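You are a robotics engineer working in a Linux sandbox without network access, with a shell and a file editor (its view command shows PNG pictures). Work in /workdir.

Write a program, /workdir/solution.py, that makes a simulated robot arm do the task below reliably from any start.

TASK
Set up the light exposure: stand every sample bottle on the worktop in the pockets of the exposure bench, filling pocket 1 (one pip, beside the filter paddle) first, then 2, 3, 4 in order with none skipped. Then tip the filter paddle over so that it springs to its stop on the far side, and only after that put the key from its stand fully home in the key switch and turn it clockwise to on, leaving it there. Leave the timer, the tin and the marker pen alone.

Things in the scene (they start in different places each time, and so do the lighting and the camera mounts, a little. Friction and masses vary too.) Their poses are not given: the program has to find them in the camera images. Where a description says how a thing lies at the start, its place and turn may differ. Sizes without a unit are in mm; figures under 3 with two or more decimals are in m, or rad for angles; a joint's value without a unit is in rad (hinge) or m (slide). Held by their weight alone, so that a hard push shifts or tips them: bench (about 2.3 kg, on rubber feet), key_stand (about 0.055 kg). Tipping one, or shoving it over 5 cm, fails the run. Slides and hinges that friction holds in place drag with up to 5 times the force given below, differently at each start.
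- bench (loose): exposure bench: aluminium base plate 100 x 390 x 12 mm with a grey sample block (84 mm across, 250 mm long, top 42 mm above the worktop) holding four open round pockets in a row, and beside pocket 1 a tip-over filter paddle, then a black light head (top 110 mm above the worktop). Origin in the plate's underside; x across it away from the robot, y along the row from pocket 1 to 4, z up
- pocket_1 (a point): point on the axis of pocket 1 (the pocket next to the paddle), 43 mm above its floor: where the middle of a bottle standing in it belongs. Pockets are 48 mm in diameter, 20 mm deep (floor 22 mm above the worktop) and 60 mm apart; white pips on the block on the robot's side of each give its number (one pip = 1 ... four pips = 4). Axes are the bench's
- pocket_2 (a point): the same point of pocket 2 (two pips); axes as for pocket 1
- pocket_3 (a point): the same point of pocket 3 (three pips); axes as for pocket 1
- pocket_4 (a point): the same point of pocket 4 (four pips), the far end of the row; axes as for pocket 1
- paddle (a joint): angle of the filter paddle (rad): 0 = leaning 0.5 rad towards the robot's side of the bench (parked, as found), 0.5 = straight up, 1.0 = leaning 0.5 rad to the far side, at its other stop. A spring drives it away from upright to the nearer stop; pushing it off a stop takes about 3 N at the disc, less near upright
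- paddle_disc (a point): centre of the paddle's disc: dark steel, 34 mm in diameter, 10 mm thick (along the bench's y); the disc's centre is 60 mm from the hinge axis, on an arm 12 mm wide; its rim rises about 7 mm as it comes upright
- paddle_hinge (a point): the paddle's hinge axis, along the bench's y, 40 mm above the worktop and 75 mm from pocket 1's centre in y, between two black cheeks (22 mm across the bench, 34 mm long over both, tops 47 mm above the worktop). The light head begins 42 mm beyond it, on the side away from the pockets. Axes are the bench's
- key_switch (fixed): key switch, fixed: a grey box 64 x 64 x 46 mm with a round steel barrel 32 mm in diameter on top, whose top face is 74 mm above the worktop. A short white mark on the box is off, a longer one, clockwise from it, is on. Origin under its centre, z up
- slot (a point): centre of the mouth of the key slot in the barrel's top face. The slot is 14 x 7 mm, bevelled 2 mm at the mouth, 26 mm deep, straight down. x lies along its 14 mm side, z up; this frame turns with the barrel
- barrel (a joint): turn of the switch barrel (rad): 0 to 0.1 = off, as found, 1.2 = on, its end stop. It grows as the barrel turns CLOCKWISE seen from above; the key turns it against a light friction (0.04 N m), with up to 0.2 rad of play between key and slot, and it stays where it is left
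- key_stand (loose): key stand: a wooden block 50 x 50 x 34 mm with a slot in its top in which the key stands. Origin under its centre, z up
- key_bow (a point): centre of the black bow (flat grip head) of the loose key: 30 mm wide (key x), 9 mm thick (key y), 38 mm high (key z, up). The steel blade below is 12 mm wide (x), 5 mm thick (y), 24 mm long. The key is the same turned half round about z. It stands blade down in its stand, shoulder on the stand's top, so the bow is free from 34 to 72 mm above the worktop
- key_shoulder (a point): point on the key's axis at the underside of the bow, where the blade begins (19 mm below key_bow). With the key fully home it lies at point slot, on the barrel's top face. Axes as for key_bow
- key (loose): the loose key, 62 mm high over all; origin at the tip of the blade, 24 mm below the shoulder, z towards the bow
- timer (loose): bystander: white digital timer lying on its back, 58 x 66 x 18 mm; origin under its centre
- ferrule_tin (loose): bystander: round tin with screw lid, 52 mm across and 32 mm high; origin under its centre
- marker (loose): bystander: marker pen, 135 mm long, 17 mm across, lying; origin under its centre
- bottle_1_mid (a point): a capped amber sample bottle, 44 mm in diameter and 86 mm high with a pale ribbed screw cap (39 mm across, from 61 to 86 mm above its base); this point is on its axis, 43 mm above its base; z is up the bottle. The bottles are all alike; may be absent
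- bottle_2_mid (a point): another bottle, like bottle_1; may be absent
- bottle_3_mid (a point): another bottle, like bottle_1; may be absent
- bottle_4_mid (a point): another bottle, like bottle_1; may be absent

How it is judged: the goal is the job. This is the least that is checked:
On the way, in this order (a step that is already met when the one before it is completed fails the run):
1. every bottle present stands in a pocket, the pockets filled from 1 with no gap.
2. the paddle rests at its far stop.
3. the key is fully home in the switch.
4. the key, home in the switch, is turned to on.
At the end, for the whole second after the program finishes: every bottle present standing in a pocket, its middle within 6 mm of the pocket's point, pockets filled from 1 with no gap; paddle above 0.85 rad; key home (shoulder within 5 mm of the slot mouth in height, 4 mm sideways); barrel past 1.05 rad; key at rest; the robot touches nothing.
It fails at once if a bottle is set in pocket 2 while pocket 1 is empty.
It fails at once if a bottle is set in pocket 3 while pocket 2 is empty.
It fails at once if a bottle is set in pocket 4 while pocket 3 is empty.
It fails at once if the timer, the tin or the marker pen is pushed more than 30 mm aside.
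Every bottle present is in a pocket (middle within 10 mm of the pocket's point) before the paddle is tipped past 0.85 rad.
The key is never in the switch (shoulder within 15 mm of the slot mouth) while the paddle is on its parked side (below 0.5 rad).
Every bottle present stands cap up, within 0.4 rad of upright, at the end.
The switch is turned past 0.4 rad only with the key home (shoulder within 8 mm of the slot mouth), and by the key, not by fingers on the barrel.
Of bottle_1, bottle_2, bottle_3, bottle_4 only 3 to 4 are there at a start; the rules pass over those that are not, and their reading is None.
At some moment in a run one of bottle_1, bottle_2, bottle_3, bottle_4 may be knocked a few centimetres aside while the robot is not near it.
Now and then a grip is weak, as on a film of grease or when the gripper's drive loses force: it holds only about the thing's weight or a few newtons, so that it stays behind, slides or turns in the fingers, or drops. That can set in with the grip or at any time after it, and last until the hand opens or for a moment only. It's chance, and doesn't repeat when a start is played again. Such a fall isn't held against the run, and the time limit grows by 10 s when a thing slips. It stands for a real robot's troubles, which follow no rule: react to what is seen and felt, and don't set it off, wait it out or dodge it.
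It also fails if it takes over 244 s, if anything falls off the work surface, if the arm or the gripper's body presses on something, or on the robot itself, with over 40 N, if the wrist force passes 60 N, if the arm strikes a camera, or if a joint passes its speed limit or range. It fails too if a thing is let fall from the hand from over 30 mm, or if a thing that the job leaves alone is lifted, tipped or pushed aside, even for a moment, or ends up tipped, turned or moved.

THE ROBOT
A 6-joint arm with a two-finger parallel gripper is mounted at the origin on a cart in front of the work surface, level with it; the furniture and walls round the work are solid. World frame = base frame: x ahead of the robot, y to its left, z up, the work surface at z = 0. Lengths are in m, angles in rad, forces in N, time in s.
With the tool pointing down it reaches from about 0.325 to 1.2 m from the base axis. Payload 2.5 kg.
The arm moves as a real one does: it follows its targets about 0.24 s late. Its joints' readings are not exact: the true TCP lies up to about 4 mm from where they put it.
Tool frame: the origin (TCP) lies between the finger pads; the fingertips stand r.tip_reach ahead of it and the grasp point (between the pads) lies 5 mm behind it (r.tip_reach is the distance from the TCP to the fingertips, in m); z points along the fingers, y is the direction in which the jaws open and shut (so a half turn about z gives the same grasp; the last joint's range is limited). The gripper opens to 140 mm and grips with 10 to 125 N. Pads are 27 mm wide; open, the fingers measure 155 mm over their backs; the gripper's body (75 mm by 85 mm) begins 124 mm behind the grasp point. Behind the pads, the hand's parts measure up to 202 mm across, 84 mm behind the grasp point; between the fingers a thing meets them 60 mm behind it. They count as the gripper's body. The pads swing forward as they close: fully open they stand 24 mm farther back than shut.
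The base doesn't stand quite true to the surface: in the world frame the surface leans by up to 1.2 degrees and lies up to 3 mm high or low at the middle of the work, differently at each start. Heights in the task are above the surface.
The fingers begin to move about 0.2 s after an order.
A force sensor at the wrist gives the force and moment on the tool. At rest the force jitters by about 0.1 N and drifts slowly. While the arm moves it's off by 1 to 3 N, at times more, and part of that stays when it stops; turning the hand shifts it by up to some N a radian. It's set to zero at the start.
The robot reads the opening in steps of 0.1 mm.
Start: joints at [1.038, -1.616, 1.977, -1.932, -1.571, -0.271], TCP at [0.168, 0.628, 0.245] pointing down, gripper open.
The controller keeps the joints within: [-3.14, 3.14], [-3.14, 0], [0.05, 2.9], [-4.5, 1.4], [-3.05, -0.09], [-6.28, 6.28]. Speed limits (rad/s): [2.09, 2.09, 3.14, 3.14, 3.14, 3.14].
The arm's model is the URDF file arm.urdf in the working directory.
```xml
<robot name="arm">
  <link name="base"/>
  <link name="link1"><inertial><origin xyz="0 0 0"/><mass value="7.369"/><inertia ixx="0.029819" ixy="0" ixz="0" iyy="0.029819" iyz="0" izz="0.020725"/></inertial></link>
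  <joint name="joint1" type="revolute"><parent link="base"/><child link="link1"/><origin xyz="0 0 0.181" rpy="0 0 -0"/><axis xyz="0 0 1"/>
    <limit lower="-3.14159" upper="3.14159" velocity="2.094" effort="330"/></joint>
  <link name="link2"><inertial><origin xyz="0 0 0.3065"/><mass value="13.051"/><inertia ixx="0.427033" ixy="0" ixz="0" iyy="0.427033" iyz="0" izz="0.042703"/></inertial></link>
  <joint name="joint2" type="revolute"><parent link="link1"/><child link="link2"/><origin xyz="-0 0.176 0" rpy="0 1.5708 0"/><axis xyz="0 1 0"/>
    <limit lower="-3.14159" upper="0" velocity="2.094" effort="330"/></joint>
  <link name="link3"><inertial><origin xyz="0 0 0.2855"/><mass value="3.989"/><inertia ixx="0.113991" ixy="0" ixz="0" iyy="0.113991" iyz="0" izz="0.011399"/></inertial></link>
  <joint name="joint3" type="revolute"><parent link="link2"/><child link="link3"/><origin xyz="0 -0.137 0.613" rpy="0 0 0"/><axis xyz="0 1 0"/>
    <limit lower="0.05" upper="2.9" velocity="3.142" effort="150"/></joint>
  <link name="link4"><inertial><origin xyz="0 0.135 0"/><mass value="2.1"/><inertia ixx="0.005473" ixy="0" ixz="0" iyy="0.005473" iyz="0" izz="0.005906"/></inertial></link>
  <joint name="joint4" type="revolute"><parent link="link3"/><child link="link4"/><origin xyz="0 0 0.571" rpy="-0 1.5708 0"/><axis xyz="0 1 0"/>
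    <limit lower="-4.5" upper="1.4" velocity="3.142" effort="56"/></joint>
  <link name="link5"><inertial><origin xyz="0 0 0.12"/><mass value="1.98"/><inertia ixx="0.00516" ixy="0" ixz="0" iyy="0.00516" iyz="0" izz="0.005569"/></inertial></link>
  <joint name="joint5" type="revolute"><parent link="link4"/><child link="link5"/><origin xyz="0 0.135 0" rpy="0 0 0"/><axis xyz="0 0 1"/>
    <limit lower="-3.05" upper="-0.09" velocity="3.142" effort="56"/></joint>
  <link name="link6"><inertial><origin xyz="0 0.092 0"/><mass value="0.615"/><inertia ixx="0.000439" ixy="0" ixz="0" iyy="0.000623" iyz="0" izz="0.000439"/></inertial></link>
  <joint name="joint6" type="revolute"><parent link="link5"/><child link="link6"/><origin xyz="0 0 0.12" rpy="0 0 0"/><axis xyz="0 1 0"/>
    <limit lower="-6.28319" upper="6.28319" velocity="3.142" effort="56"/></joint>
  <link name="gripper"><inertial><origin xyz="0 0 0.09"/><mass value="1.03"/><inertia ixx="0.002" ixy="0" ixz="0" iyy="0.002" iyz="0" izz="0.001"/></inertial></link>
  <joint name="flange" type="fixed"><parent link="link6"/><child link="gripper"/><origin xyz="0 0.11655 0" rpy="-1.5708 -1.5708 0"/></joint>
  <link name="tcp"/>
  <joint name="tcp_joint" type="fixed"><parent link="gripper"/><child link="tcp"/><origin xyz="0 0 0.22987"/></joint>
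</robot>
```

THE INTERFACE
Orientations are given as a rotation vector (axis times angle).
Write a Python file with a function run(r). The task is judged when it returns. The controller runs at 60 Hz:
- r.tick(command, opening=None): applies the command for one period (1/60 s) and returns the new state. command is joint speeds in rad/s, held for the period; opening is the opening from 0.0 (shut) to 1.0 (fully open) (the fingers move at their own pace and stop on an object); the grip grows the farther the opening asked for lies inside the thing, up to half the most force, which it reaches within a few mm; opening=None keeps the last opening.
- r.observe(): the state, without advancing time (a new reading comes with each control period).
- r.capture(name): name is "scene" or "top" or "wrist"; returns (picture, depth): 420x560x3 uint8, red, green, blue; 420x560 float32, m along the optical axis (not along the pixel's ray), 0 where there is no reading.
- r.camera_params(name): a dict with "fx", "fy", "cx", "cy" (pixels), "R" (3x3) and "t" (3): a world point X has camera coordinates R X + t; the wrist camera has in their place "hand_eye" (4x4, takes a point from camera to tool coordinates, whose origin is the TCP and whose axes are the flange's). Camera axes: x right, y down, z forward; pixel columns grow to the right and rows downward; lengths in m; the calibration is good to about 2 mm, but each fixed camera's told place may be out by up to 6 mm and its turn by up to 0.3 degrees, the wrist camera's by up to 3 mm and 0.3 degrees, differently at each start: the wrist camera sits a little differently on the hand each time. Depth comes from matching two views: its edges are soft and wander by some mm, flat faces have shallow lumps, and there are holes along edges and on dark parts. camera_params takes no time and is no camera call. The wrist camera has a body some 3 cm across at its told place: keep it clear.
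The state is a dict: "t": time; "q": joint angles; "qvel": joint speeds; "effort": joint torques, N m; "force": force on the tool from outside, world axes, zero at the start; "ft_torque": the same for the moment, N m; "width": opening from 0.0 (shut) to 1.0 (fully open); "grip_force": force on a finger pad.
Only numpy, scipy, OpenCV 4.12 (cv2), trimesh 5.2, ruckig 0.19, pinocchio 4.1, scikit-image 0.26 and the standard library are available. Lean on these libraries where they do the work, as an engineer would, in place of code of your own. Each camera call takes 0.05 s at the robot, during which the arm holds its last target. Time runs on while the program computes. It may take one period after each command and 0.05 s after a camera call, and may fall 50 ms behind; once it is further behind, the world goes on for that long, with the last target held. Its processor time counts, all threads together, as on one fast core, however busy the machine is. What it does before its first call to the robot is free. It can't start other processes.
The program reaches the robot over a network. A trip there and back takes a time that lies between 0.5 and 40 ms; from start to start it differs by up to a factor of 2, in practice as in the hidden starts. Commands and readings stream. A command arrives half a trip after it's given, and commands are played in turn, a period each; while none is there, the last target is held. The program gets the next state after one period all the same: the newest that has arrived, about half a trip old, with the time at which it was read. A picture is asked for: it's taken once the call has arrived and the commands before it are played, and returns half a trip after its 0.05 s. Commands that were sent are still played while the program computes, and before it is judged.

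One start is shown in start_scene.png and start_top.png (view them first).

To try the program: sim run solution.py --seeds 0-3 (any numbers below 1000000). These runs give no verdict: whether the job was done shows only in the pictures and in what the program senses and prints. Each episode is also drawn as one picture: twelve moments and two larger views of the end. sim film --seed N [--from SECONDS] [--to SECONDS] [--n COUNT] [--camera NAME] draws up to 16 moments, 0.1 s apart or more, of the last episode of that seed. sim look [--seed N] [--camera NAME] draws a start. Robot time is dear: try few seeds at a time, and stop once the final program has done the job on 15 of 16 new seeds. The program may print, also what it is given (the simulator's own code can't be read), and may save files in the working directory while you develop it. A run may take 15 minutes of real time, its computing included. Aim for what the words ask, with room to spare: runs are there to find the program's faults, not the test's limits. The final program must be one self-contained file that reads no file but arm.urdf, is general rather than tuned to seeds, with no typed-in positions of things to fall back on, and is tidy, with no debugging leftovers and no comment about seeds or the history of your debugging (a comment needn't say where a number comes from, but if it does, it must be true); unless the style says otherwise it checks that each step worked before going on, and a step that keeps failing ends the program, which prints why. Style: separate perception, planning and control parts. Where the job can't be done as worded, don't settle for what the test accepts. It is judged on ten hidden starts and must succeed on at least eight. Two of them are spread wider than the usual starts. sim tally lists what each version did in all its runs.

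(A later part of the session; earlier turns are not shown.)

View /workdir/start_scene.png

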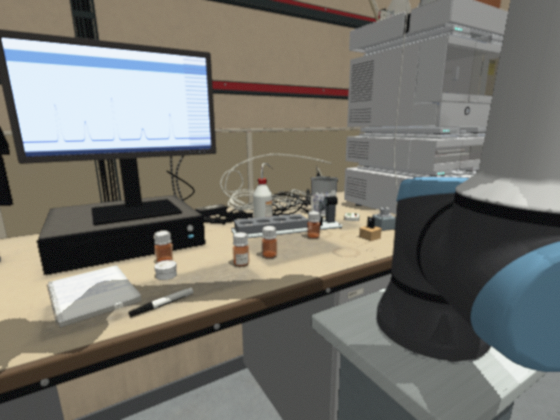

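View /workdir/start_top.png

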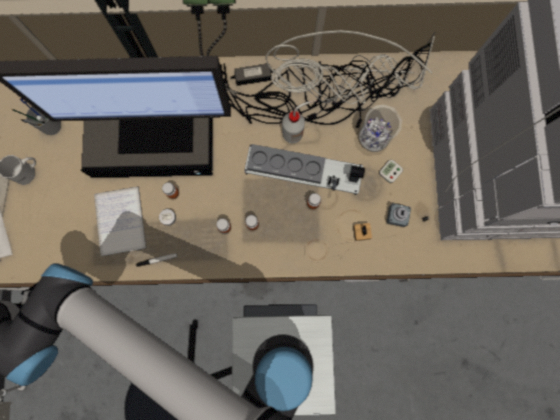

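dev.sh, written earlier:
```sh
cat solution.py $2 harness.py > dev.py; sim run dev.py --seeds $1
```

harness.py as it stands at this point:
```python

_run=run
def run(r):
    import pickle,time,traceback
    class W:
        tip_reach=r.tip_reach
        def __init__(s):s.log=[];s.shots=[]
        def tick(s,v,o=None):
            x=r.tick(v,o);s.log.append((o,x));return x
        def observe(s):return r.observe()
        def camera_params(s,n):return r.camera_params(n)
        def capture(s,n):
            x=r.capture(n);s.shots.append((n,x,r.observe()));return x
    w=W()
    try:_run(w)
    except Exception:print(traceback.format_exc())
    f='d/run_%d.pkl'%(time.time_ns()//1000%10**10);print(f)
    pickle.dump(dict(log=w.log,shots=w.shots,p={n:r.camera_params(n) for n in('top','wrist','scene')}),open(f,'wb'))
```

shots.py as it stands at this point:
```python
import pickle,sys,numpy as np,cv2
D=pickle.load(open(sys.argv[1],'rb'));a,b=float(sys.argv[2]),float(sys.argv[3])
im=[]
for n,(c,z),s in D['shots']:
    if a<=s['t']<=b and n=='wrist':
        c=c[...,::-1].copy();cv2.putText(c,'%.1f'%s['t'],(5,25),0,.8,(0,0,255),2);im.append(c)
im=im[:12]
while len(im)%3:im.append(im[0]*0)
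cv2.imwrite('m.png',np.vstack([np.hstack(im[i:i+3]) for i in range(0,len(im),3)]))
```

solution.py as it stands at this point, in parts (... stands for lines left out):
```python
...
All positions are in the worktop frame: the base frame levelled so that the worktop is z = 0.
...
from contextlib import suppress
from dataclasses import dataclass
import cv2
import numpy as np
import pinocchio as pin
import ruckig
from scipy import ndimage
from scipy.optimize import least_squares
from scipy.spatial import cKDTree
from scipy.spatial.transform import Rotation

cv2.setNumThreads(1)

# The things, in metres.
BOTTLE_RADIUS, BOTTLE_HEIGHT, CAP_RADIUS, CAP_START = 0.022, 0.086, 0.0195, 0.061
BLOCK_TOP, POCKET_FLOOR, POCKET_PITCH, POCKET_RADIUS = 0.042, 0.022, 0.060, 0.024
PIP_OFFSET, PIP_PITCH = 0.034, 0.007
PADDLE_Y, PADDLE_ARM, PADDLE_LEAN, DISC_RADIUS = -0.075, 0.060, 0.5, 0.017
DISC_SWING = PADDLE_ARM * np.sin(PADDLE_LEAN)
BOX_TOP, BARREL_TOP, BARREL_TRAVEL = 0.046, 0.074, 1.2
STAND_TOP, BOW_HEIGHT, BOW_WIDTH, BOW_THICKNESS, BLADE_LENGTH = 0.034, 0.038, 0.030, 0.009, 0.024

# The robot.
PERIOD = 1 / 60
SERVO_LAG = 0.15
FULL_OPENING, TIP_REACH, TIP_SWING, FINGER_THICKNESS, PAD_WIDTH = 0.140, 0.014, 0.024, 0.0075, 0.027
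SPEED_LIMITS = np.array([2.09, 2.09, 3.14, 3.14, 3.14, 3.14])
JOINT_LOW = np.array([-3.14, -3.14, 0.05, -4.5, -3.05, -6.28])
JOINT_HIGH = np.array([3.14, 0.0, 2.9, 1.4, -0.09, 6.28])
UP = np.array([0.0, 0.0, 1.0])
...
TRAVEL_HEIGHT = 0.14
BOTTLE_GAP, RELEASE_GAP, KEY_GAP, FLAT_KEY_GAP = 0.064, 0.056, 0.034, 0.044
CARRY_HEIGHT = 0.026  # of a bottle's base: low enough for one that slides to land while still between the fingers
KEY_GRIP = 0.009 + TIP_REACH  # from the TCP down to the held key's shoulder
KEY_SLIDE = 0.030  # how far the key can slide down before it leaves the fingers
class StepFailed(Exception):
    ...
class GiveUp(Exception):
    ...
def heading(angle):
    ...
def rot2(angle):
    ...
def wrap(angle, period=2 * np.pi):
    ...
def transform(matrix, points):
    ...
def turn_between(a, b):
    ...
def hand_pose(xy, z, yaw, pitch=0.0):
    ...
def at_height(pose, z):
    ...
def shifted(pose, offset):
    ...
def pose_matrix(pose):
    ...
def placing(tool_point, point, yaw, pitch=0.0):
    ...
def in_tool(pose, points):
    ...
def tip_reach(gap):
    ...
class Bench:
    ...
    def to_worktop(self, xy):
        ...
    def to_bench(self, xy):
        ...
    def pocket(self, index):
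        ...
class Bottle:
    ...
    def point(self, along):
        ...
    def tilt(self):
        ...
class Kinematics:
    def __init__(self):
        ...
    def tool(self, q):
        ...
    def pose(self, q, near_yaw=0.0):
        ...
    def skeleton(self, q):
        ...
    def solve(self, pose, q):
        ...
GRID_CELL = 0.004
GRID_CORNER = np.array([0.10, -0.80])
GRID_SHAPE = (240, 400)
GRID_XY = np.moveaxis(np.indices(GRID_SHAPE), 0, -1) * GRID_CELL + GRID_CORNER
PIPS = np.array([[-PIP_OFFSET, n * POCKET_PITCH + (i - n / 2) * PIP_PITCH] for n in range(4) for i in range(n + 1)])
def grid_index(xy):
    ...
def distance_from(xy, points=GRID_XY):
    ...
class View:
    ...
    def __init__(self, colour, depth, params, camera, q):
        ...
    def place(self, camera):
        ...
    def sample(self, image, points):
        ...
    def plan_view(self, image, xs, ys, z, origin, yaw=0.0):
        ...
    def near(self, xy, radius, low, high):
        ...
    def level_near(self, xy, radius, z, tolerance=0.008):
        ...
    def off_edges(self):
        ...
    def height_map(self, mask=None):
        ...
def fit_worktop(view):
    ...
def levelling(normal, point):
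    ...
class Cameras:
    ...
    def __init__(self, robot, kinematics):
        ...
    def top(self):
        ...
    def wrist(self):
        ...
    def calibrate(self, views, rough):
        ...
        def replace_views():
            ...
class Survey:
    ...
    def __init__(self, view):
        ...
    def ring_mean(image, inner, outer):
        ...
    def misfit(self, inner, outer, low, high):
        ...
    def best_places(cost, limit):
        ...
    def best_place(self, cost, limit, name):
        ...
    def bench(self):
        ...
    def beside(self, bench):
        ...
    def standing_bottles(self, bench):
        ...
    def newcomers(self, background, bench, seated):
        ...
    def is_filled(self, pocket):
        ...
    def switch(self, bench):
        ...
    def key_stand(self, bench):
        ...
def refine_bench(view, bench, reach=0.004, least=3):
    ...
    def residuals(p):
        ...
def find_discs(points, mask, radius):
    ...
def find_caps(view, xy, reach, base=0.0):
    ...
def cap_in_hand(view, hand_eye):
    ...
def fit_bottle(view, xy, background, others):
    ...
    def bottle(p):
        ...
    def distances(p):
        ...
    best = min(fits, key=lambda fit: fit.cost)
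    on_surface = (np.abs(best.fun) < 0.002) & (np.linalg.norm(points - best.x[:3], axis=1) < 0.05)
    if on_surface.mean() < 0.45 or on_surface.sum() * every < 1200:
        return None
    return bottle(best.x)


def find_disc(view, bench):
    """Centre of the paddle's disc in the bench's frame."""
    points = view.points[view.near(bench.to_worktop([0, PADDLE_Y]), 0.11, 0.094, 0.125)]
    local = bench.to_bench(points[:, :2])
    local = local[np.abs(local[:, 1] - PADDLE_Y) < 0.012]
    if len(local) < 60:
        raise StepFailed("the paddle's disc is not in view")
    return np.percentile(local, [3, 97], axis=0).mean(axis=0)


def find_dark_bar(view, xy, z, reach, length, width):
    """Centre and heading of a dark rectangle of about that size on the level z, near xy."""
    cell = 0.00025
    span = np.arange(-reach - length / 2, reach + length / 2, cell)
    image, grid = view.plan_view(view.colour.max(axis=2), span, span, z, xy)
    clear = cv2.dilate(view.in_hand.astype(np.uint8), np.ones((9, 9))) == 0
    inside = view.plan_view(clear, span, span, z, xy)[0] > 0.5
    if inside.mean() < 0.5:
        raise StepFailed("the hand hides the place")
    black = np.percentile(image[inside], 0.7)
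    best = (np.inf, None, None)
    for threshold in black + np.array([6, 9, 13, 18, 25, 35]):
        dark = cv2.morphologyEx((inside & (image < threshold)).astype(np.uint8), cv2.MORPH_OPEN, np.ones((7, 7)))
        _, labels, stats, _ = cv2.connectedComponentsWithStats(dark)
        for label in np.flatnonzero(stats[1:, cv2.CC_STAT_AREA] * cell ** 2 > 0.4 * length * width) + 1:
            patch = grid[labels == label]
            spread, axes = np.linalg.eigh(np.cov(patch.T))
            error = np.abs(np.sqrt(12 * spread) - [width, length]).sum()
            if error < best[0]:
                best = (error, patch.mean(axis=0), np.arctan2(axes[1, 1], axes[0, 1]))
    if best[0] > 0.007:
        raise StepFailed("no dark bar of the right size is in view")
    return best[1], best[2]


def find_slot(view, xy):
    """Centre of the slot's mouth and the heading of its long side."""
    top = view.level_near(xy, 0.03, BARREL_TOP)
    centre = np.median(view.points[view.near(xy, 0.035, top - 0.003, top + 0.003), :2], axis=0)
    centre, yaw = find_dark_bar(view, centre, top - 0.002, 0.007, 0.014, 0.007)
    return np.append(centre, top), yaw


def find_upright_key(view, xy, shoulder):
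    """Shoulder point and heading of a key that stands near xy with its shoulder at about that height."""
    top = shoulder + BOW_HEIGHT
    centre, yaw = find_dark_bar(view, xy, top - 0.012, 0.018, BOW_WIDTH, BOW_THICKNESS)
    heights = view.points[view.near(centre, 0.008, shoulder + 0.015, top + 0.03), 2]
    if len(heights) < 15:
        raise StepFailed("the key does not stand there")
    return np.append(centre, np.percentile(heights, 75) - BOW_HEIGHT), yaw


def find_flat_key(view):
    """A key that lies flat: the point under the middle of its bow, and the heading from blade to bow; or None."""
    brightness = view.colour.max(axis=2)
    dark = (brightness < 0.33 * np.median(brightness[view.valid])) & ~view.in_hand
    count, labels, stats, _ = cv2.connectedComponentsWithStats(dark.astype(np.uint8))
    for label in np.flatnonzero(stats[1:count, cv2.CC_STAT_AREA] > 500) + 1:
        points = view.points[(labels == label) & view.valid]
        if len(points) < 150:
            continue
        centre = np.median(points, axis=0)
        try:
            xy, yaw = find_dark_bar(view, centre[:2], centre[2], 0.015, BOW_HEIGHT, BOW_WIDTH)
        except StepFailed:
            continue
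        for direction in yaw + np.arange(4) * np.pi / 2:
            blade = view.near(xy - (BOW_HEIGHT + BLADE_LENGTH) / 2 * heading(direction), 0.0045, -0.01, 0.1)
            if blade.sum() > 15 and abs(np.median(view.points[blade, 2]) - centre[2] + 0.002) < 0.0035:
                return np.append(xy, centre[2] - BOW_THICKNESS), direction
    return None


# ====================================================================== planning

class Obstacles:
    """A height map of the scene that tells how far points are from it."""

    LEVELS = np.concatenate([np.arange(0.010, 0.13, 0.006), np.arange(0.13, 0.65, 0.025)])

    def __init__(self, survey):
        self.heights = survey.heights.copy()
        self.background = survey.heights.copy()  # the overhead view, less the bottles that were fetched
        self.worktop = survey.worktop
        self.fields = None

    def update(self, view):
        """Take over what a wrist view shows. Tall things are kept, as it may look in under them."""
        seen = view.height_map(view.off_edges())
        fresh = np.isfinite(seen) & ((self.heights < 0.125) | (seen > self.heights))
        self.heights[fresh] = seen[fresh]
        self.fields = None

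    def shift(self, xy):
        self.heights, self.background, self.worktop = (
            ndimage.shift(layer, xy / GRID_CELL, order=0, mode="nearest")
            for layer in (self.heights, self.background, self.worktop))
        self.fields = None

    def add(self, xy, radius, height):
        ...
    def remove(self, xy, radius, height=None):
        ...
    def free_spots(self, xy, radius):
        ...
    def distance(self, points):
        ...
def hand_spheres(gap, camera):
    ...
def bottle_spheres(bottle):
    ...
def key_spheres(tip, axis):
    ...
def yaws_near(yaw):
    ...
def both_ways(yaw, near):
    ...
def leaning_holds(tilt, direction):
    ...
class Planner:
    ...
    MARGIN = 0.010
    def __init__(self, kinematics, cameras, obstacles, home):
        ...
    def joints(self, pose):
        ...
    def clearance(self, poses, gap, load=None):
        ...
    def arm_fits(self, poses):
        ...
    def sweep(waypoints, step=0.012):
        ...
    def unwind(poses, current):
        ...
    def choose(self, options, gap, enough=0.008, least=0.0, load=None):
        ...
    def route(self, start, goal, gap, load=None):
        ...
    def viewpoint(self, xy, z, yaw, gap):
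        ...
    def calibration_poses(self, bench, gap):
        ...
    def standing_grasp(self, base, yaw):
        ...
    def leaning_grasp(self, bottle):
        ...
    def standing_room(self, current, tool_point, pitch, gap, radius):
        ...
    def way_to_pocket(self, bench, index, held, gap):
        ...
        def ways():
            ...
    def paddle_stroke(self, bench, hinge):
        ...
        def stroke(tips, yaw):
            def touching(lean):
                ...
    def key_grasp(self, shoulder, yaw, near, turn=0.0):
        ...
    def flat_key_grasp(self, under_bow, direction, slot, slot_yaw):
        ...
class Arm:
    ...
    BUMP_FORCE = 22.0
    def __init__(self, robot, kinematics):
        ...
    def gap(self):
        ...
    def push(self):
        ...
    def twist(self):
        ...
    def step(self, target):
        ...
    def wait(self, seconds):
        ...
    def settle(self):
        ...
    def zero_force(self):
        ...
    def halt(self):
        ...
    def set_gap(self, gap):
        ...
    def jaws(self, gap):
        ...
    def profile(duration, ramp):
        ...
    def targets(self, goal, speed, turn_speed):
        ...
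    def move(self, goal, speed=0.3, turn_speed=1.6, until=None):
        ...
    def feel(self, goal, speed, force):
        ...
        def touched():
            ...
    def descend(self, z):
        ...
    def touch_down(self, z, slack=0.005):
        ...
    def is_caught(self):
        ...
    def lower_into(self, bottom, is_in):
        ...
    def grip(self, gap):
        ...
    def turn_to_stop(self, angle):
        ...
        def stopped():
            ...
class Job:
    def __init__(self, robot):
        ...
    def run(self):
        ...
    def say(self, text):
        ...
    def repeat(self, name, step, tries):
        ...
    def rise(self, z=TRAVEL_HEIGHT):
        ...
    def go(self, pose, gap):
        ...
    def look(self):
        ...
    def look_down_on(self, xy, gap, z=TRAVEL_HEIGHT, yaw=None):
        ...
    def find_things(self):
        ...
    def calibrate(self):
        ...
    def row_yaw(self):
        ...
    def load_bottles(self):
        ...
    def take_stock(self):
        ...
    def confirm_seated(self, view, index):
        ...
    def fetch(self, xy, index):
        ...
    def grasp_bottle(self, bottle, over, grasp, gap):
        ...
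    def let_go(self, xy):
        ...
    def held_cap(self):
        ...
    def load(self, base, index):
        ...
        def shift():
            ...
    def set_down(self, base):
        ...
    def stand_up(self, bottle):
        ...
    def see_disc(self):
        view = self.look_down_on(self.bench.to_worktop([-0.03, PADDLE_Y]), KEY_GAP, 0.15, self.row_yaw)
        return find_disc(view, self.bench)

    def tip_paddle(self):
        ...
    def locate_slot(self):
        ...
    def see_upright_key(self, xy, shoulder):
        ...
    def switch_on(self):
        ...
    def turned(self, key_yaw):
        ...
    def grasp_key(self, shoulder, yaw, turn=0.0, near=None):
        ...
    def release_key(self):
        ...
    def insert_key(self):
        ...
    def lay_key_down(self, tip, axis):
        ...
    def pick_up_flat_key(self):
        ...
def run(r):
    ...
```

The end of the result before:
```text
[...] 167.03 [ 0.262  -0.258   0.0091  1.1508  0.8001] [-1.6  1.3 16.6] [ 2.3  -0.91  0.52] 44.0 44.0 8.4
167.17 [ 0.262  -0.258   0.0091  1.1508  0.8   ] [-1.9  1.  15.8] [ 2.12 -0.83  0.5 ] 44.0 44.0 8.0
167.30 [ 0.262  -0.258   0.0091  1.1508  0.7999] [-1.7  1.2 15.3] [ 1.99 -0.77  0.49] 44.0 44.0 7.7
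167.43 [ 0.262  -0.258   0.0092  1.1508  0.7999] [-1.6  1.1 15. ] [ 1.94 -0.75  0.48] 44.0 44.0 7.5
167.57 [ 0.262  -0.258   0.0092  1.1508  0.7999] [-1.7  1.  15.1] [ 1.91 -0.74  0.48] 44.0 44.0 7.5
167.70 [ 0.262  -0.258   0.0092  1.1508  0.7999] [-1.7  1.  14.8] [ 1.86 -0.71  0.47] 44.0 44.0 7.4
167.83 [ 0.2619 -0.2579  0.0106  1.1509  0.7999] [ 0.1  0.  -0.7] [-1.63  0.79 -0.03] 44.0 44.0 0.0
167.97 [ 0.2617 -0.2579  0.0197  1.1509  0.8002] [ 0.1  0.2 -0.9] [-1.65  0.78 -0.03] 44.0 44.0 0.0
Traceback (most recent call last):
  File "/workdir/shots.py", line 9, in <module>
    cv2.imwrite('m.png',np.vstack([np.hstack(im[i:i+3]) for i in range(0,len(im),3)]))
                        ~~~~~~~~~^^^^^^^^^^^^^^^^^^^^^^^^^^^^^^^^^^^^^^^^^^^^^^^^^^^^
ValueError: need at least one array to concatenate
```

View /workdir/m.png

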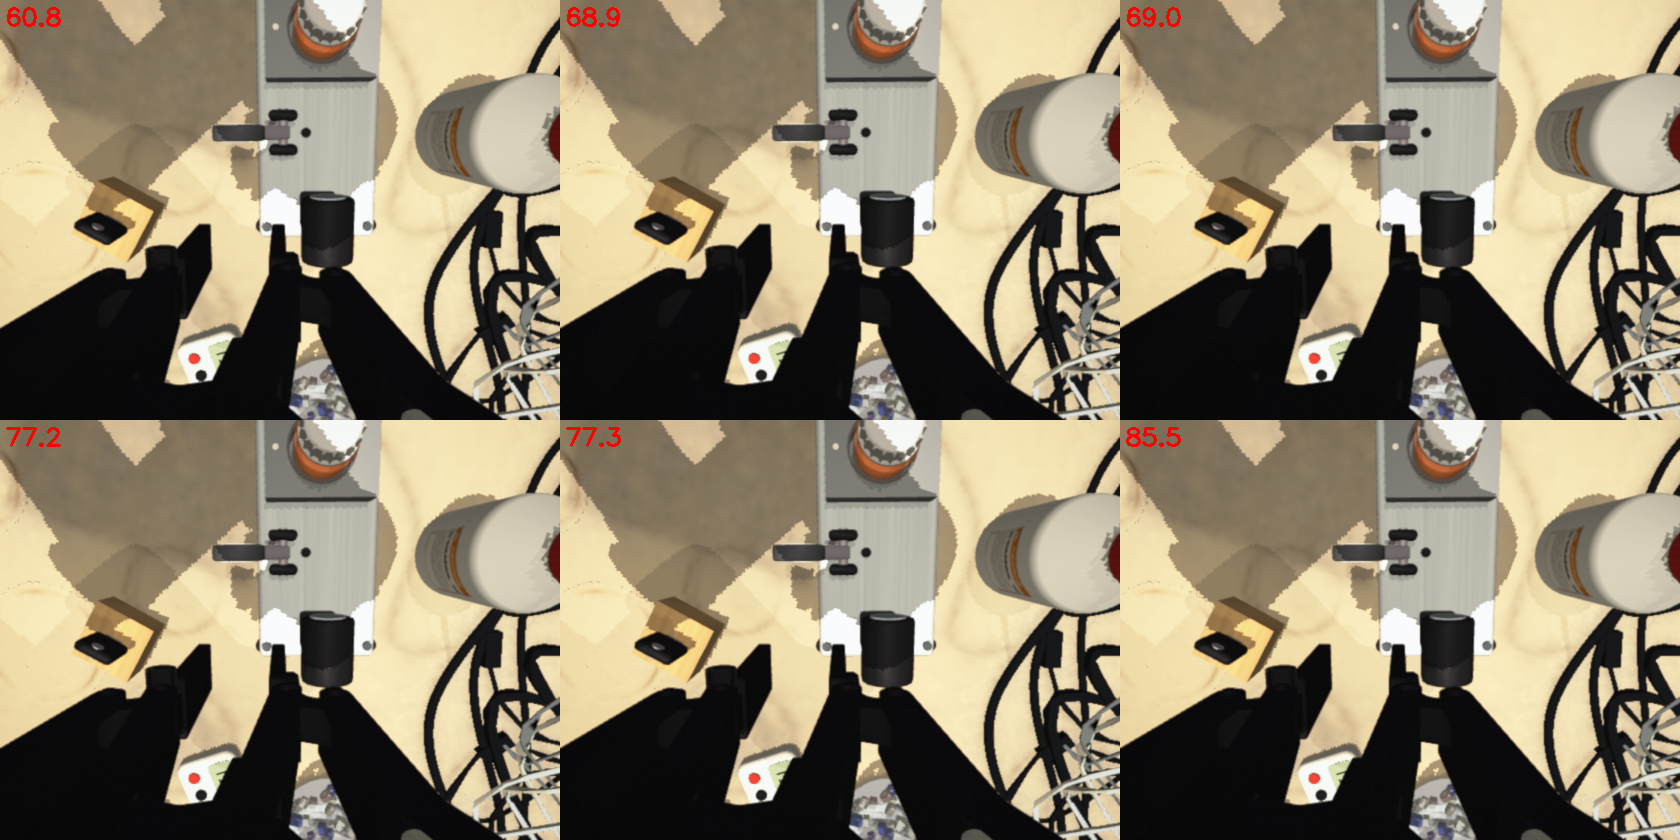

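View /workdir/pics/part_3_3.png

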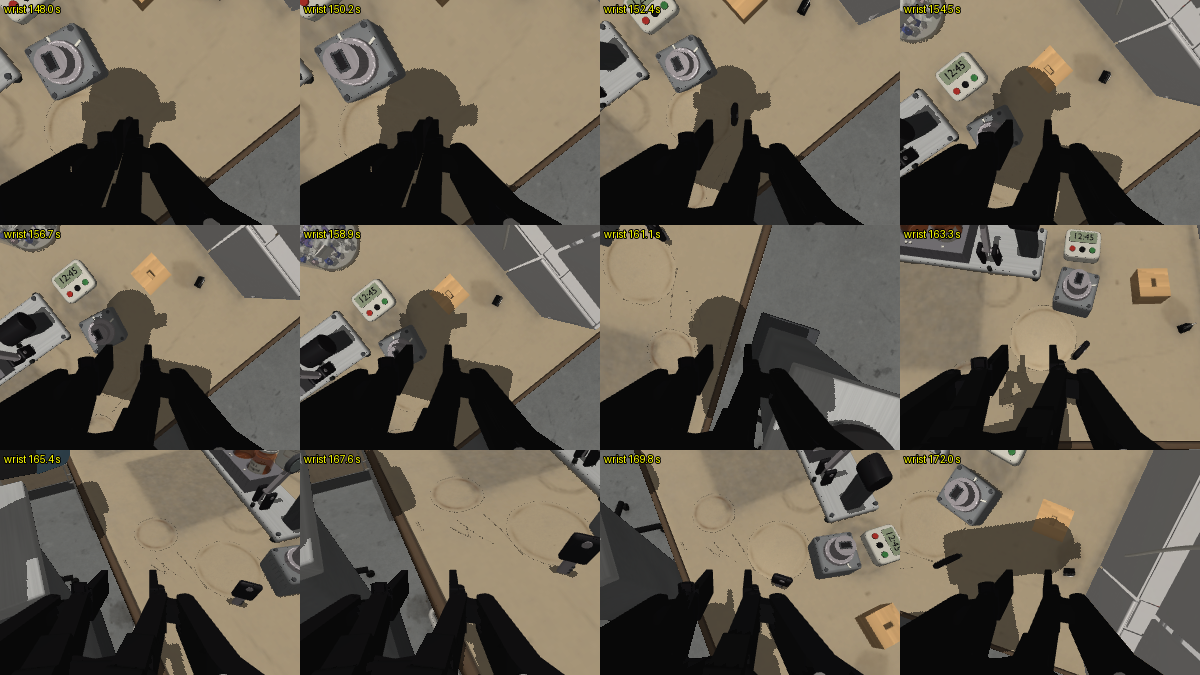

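```bash
cd /workdir; rm d/run_59* d/run_61*; cat > harness.py <<'E'

_run=run
def run(r):
    import pickle,time,traceback,zlib
    class W:
        tip_reach=r.tip_reach
        def __init__(s):s.log=[];s.shots=[]
        def tick(s,v,o=None):
            o=globals().get('FAULT',lambda o,s:o)(o,r.observe())
            x=r.tick(v,o);s.log.append((o,x));return x
        def observe(s):return r.observe()
        def camera_params(s,n):return r.camera_params(n)
        def capture(s,n):
            x=r.capture(n);s.shots.append((n,x,r.observe()));return x
    w=W()
    try:_run(w)
    except Exception:print(traceback.format_exc())
    f='d/run_%d.pkl'%(time.time_ns()//1000%10**10);print(f)
    shots=[(n,(cv2.imencode('.png',c)[1],cv2.imencode('.png',np.clip(z*2e4,0,65535).astype('u2'))[1]),s) for n,(c,z),s in w.shots]
    pickle.dump(dict(log=w.log,shots=shots,p={n:r.camera_params(n) for n in('top','wrist','scene')}),open(f,'wb'))
E
cat > ld.py <<'E'
import pickle,cv2,numpy as np
def load(f):
    D=pickle.load(open(f,'rb'))
    D['shots']=[(n,(cv2.imdecode(c,-1),cv2.imdecode(z,-1).astype('f4')/2e4) if c.ndim<3 else (c,z),s) for n,(c,z),s in D['shots']]
    return D
E
sed -i "s/^D=pickle.load(open(sys.argv\[1\],'rb'))/from ld import load;D=load(sys.argv[1])/" shots.py
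cat > x_slot.py <<'E'

def run(r):
    j=Job(r);j.find_things()
    for a in (1.57,0.5,-0.5):j.look_down_on(j.switch,KEY_GAP,.115,a)
    j.look_down_on(j.stand,KEY_GAP,.11)
E
mkdir -p d/old; mv d/run_* d/old/; sh dev.sh 3-8 x_slot.py | grep -e pkl -e ran; mkdir d/slot; mv d/run_* d/slot
cat > t_slot.py <<'E'
import glob,sys,time
from ld import *
from solution import *
class R:
    def __init__(s,D):s.D=D;s.i=-1
    def capture(s,n):s.i+=1;return s.D['shots'][s.i][1]
    def camera_params(s,n):return s.D['p'][n]
    def observe(s):return s.D['shots'][max(s.i,0)][2]
if __name__=='__main__':
  rows=[]
  for f in sorted(glob.glob('d/slot/*')):
    r=R(load(f));c=Cameras(r,Kinematics());s=Survey(c.top());b=s.bench();sw=s.switch(b);st=s.key_stand(b);row=[]
    for i in range(4):
        v=c.wrist();t=time.time()
        p,y=find_slot(v,sw) if i<3 else find_upright_key(v,st,.034)
        print(p.round(4),round(wrap(y,np.pi),3),round(time.time()-t,2),end=' | ')
        sp=np.arange(-.022,.022,.00016);im,g=v.plan_view(v.colour,sp,sp,p[2]+(0 if i<3 else .026),p[:2],y)
        im=((im[...,::-1]/255)**.6*255).astype('u1').copy();L,W=(.009,.0055) if i<3 else (.015,.0045)
        cv2.rectangle(im,(int((.022-W)/.00016),int((.022-L)/.00016)),(int((.022+W)/.00016),int((.022+L)/.00016)),(0,0,255));row.append(im)
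    print();rows.append(np.vstack(row))
  cv2.imwrite('m.png',np.hstack(rows))
E
python t_slot.py
```

View /workdir/m.png

```text
seed 3: ran (10.74 s, 0.79 s of it while the program computed)
    d/run_7448593511.pkl
seed 4: ran (10.2 s, 0.8 s of it while the program computed)
    d/run_7452133968.pkl
seed 5: ran (11.08 s, 0.85 s of it while the program computed)
    d/run_7459020864.pkl
seed 6: ran (9.97 s, 0.77 s of it while the program computed)
    d/run_7455188589.pkl
seed 7: ran (11.32 s, 0.81 s of it while the program computed)
    d/run_7482528468.pkl
seed 8: ran (11.57 s, 0.9 s of it while the program computed)
    d/run_7484891132.pkl
[ 0.5105 -0.2929  0.0731] -0.568 0.03 | [ 0.5095 -0.2928  0.0733] -0.642 0.03 | [ 0.5096 -0.2912  0.0733] 0.098 0.03 | [ 0.5264 -0.4217  0.0327] 0.03 0.03 | 
[ 0.5409 -0.2255  0.0762] -0.334 0.03 | [ 0.5417 -0.2259  0.0762] -0.353 0.04 | [ 0.5419 -0.2262  0.0763] -0.34 0.03 | [ 0.5776 -0.3798  0.0362] 0.002 0.03 | 
[ 0.5737 -0.4338  0.0789] -0.178 0.03 | [ 0.5738 -0.4338  0.0789] -0.176 0.03 | [ 0.5732 -0.4335  0.0788] -0.176 0.03 | [ 0.5119 -0.3139  0.0396] 0.286 0.03 | 
[ 0.5483 -0.3796  0.0671] -0.381 0.03 | [ 0.5499 -0.3819  0.0671] -0.375 0.03 | [ 0.5487 -0.384   0.0672] -0.365 0.03 | [ 0.5122 -0.2081  0.0298] -0.207 0.03 | 
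[ 0.3856 -0.2725  0.0716] 0.236 0.06 | [ 0.3842 -0.2715  0.0717] 0.26 0.09 | [ 0.3868 -0.2711  0.0718] 0.224 0.05 | [ 0.4099 -0.3956  0.0298] -0.158 0.05 | 
[ 0.4534 -0.3566  0.078 ] -0.08 0.03 | [ 0.453 -0.356  0.078] -0.084 0.03 | [ 0.4535 -0.3552  0.0782] -0.086 0.03 | [ 0.4102 -0.1773  0.0377] 0.359 0.04 |
```

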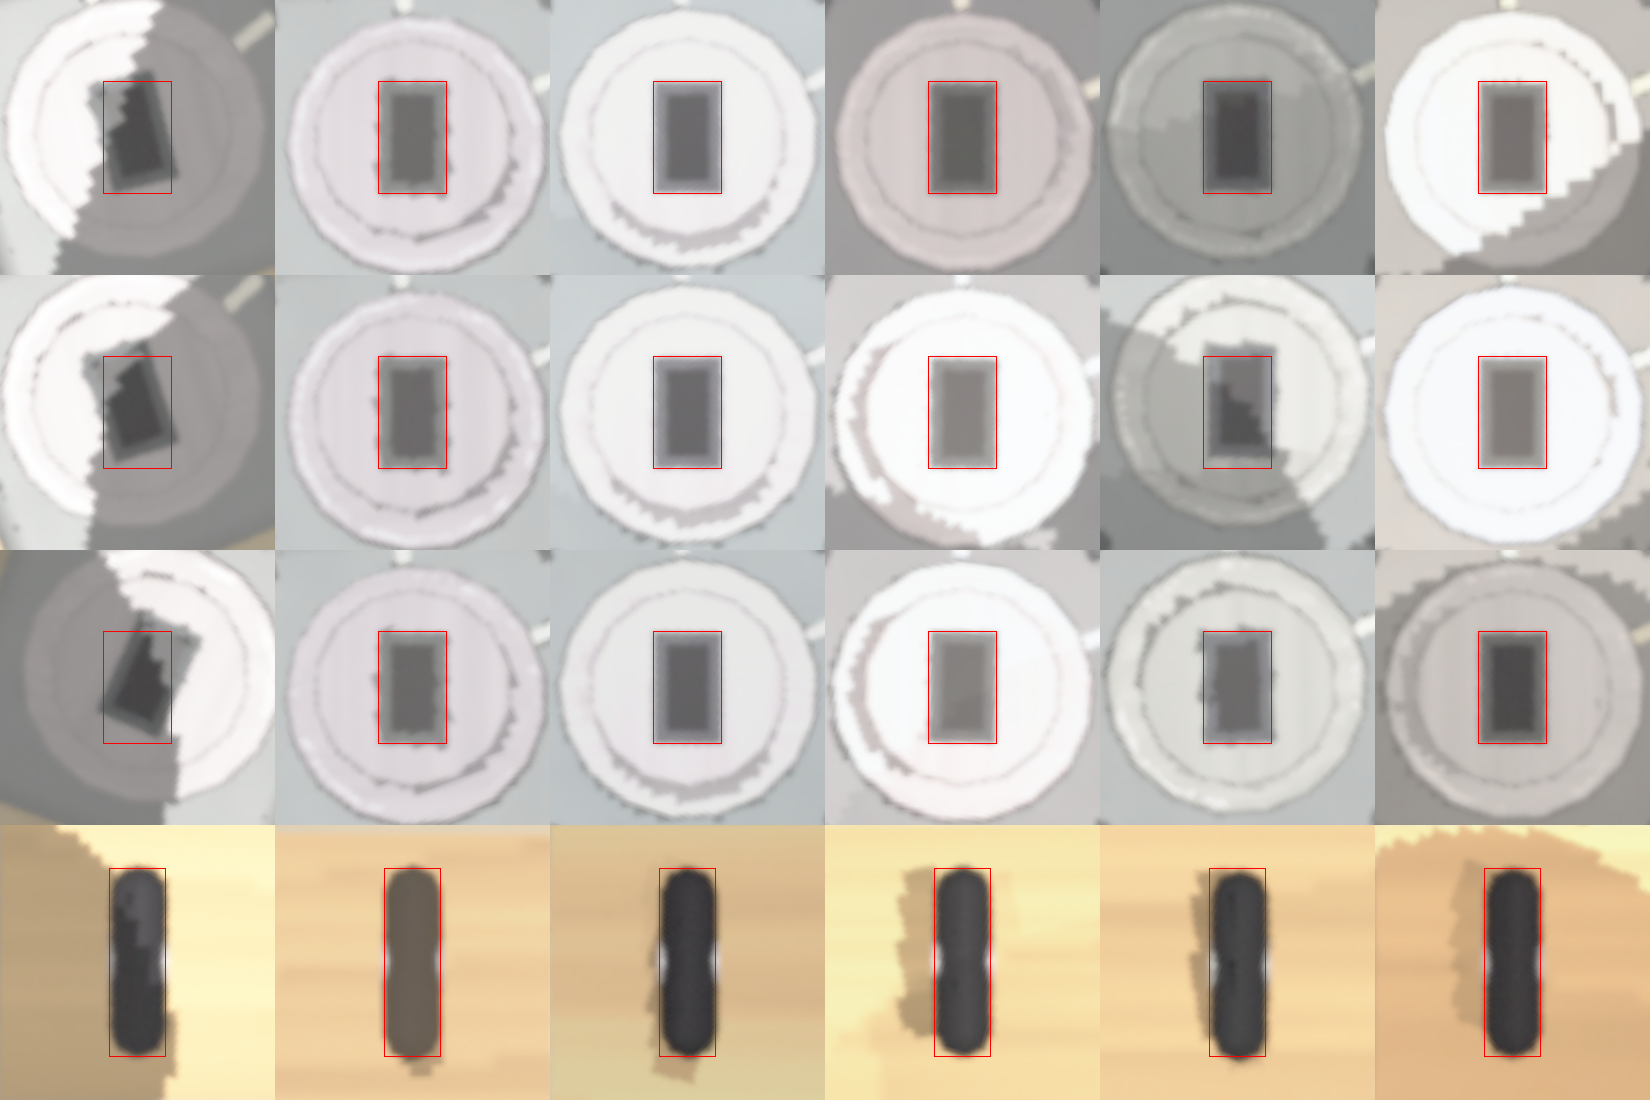

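```bash
cd /workdir; cat > ed.py <<'E'
s=open('solution.py').read()
def rep(a,b):
    global s
    assert s.count(a)==1,(s.count(a),a)
    s=s.replace(a,b)
def between(a,b,new):
    global s
    i=s.index(a);j=s.index(b,i) if b else len(s)
    s=s[:i]+new+s[j:]
def save():open('solution.py','w').write(s)
E
python - <<'E'
exec(open('ed.py').read())
between("def find_disc(view","# ====================================================================== planning",'''def find_disc(view, bench):
    """Centre of the paddle's disc in the bench's frame."""
    points = view.points[view.near(bench.to_worktop([PADDLE_SIDE, PADDLE_Y]), 0.058, 0.094, 0.125)]
    local = bench.to_bench(points[:, :2])
    local = local[np.abs(local[:, 1] - PADDLE_Y) < 0.012]
    if len(local) < 60 or not 0.02 < np.ptp(np.percentile(local[:, 0], [3, 97])) < 0.045:
        raise StepFailed("the paddle's disc is not in view")
    return np.percentile(local, [3, 97], axis=0).mean(axis=0)


def find_dark_bar(view, xy, z, reach, outlines):
    """Centre and heading of nested rectangles (length, width), darker inside, on the level z near xy; or None.

    Only the direction of the picture's edges counts, not their strength, so a shadow across them does no harm.
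    """
    cell = 0.00025
    half = round(outlines[0][0] / 2 / cell)
    template = np.zeros((2 * half + 1, 2 * half + 1, 2), np.float32)
    for length, width in outlines:
        a, b = round(length / 2 / cell), round(width / 2 / cell)
        for side in (-1, 1):
            template[half + side * a, half - int(0.7 * b):half + int(0.7 * b) + 1, 0] = side
            template[half - int(0.8 * a):half + int(0.8 * a) + 1, half + side * b, 1] = side
    template /= np.abs(template).sum()
    brightness = np.log(view.colour.mean(axis=2) + 10)

    def match(centre, yaw, reach):
        span = np.arange(-half - round(reach / cell), half + round(reach / cell) + 1) * cell
        image, grid = view.plan_view(brightness, span, span, z, centre, yaw)
        slope = np.dstack(np.gradient(cv2.GaussianBlur(image, (0, 0), 1.2)))
        slope /= np.sqrt((slope ** 2).sum(axis=2, keepdims=True) + 0.04 ** 2)
        scores = cv2.matchTemplate(slope, template, cv2.TM_CCORR)
        row, col = np.unravel_index(scores.argmax(), scores.shape)
        peak = scores[max(row - 2, 0):row + 3, max(col - 2, 0):col + 3]
        weights = np.maximum(peak - 0.9 * peak.max(), 1e-9)
        places = grid[half:-half, half:-half][max(row - 2, 0):row + 3, max(col - 2, 0):col + 3]
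        return peak.max(), np.average(places.reshape(-1, 2), axis=0, weights=weights.ravel()), yaw

    _, centre, yaw = max((match(xy, yaw, reach) for yaw in np.arange(0, np.pi, 0.07)), key=lambda fit: fit[0])
    fits = [match(centre, yaw + turn, 0.0015) for turn in np.linspace(-0.08, 0.08, 17)]
    scores, centres, yaws = (np.array(column) for column in zip(*fits))
    print("score", scores.max().round(2), end=" ")
    if scores.max() < 0.45:
        return None
    weights = np.maximum(scores - 0.97 * scores.max(), 0)
    return np.average(centres, axis=0, weights=weights), np.average(yaws, weights=weights)


def find_slot(view, xy):
    """Centre of the slot's mouth and the heading of its long side."""
    top = view.level_near(xy, 0.03, BARREL_TOP)
    centre = np.median(view.points[view.near(xy, 0.035, top - 0.003, top + 0.003), :2], axis=0)
    slot = find_dark_bar(view, centre, top, 0.004, [(0.018, 0.011), (0.014, 0.007)])
    if slot is None:
        raise StepFailed("the slot was not recognised")
    return np.append(slot[0], top), slot[1]


def find_upright_key(view, xy, shoulder):
    """Shoulder point and heading of a key that stands near xy with its shoulder at about that height; or None."""
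    top = shoulder + BOW_HEIGHT
    bow = find_dark_bar(view, xy, top - 0.012, 0.016, [(BOW_WIDTH, BOW_THICKNESS)])
    if bow is None:
        return None
    heights = view.points[view.near(bow[0], 0.008, shoulder + 0.022, top + 0.03), 2]
    if len(heights) < 15:
        return None
    return np.append(bow[0], np.percentile(heights, 75) - BOW_HEIGHT), bow[1]


def dark_things(view, worktop):
    """Centres of the black patches on the worktop that are about as large as the key's bow, from any side."""
    brightness = view.colour.max(axis=2)
    dark = (brightness < 0.42 * np.median(brightness[view.valid])) & (view.points[..., 2] > 0.004) & view.valid
    count, labels = cv2.connectedComponents(cv2.morphologyEx(dark.astype(np.uint8), cv2.MORPH_CLOSE, np.ones((7, 7))))
    for label in np.flatnonzero(np.bincount(labels[dark], minlength=count) > 80):
        points = view.points[(labels == label) & dark]
        centre = np.append(np.median(points[:, :2], axis=0), np.percentile(points[:, 2], 70))
        if 0.010 < np.percentile(distance_from(centre, points), 95) < 0.03 and worktop[grid_index(centre[:2])]:
            yield centre


def find_flat_key(view, centre):
    """For a key lying flat with its bow's face near `centre`: the point under the bow and the heading
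    from blade to bow; or None."""
    bow = find_dark_bar(view, centre[:2], centre[2] - 0.002, 0.01, [(BOW_HEIGHT, BOW_WIDTH)])
    if bow is None:
        return None
    for direction in (bow[1], bow[1] + np.pi):
        blade = view.near(bow[0] - (BOW_HEIGHT + BLADE_LENGTH) / 2 * heading(direction), 0.0045, -0.01, 0.1)
        if blade.sum() > 15 and abs(np.median(view.points[blade, 2]) - centre[2] + 0.002) < 0.0035:
            return np.append(bow[0], centre[2] - BOW_THICKNESS), direction
    return None


''')
rep("PADDLE_Y, PADDLE_ARM, PADDLE_LEAN, DISC_RADIUS = -0.075, 0.060, 0.5, 0.017","PADDLE_SIDE, PADDLE_Y, PADDLE_ARM, PADDLE_LEAN, DISC_RADIUS = -0.03, -0.075, 0.060, 0.5, 0.017")
rep("self.bench.to_worktop([-0.03, PADDLE_Y])","self.bench.to_worktop([PADDLE_SIDE, PADDLE_Y])")
save()
E
python t_slot.py
```

View /workdir/m.png

```text
score 0.86 [ 0.5118 -0.2928  0.0731] -0.328 0.17 | score 0.85 [ 0.512  -0.2929  0.0733] -0.328 0.17 | score 0.84 [ 0.5121 -0.293   0.0733] -0.314 0.17 | score 0.95 [ 0.5268 -0.4218  0.0327] 0.026 0.55 | 
score 0.89 [ 0.5409 -0.2255  0.0762] -0.344 0.18 | score 0.9 [ 0.5416 -0.2259  0.0762] -0.344 0.17 | score 0.9 [ 0.5418 -0.2262  0.0763] -0.345 0.17 | score 0.94 [ 0.5776 -0.3798  0.0362] -0.003 0.55 | 
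score 0.92 [ 0.5738 -0.4338  0.0789] -0.185 0.18 | score 0.92 [ 0.5738 -0.4338  0.0789] -0.186 0.18 | score 0.93 [ 0.5733 -0.4334  0.0788] -0.188 0.17 | score 0.94 [ 0.512  -0.3141  0.0396] 0.291 0.55 | 
score 0.88 [ 0.5482 -0.3796  0.0671] -0.394 0.17 | score 0.87 [ 0.5498 -0.3819  0.0671] -0.391 0.17 | score 0.87 [ 0.5488 -0.3841  0.0672] -0.394 0.17 | score 0.92 [ 0.5123 -0.2084  0.0298] -0.202 0.55 | 
score 0.9 [ 0.3859 -0.2723  0.0716] 0.26 0.17 | score 0.88 [ 0.3861 -0.2716  0.0717] 0.266 0.16 | score 0.87 [ 0.3869 -0.2711  0.0718] 0.27 0.16 | score 0.94 [ 0.4095 -0.396   0.0298] -0.156 0.52 | 
score 0.9 [ 0.4534 -0.3566  0.078 ] -0.081 0.18 | score 0.89 [ 0.453 -0.356  0.078] -0.082 0.18 | score 0.93 [ 0.4535 -0.3552  0.0782] -0.074 0.18 | score 0.96 [ 0.4103 -0.1773  0.0378] 0.362 0.58 |
```

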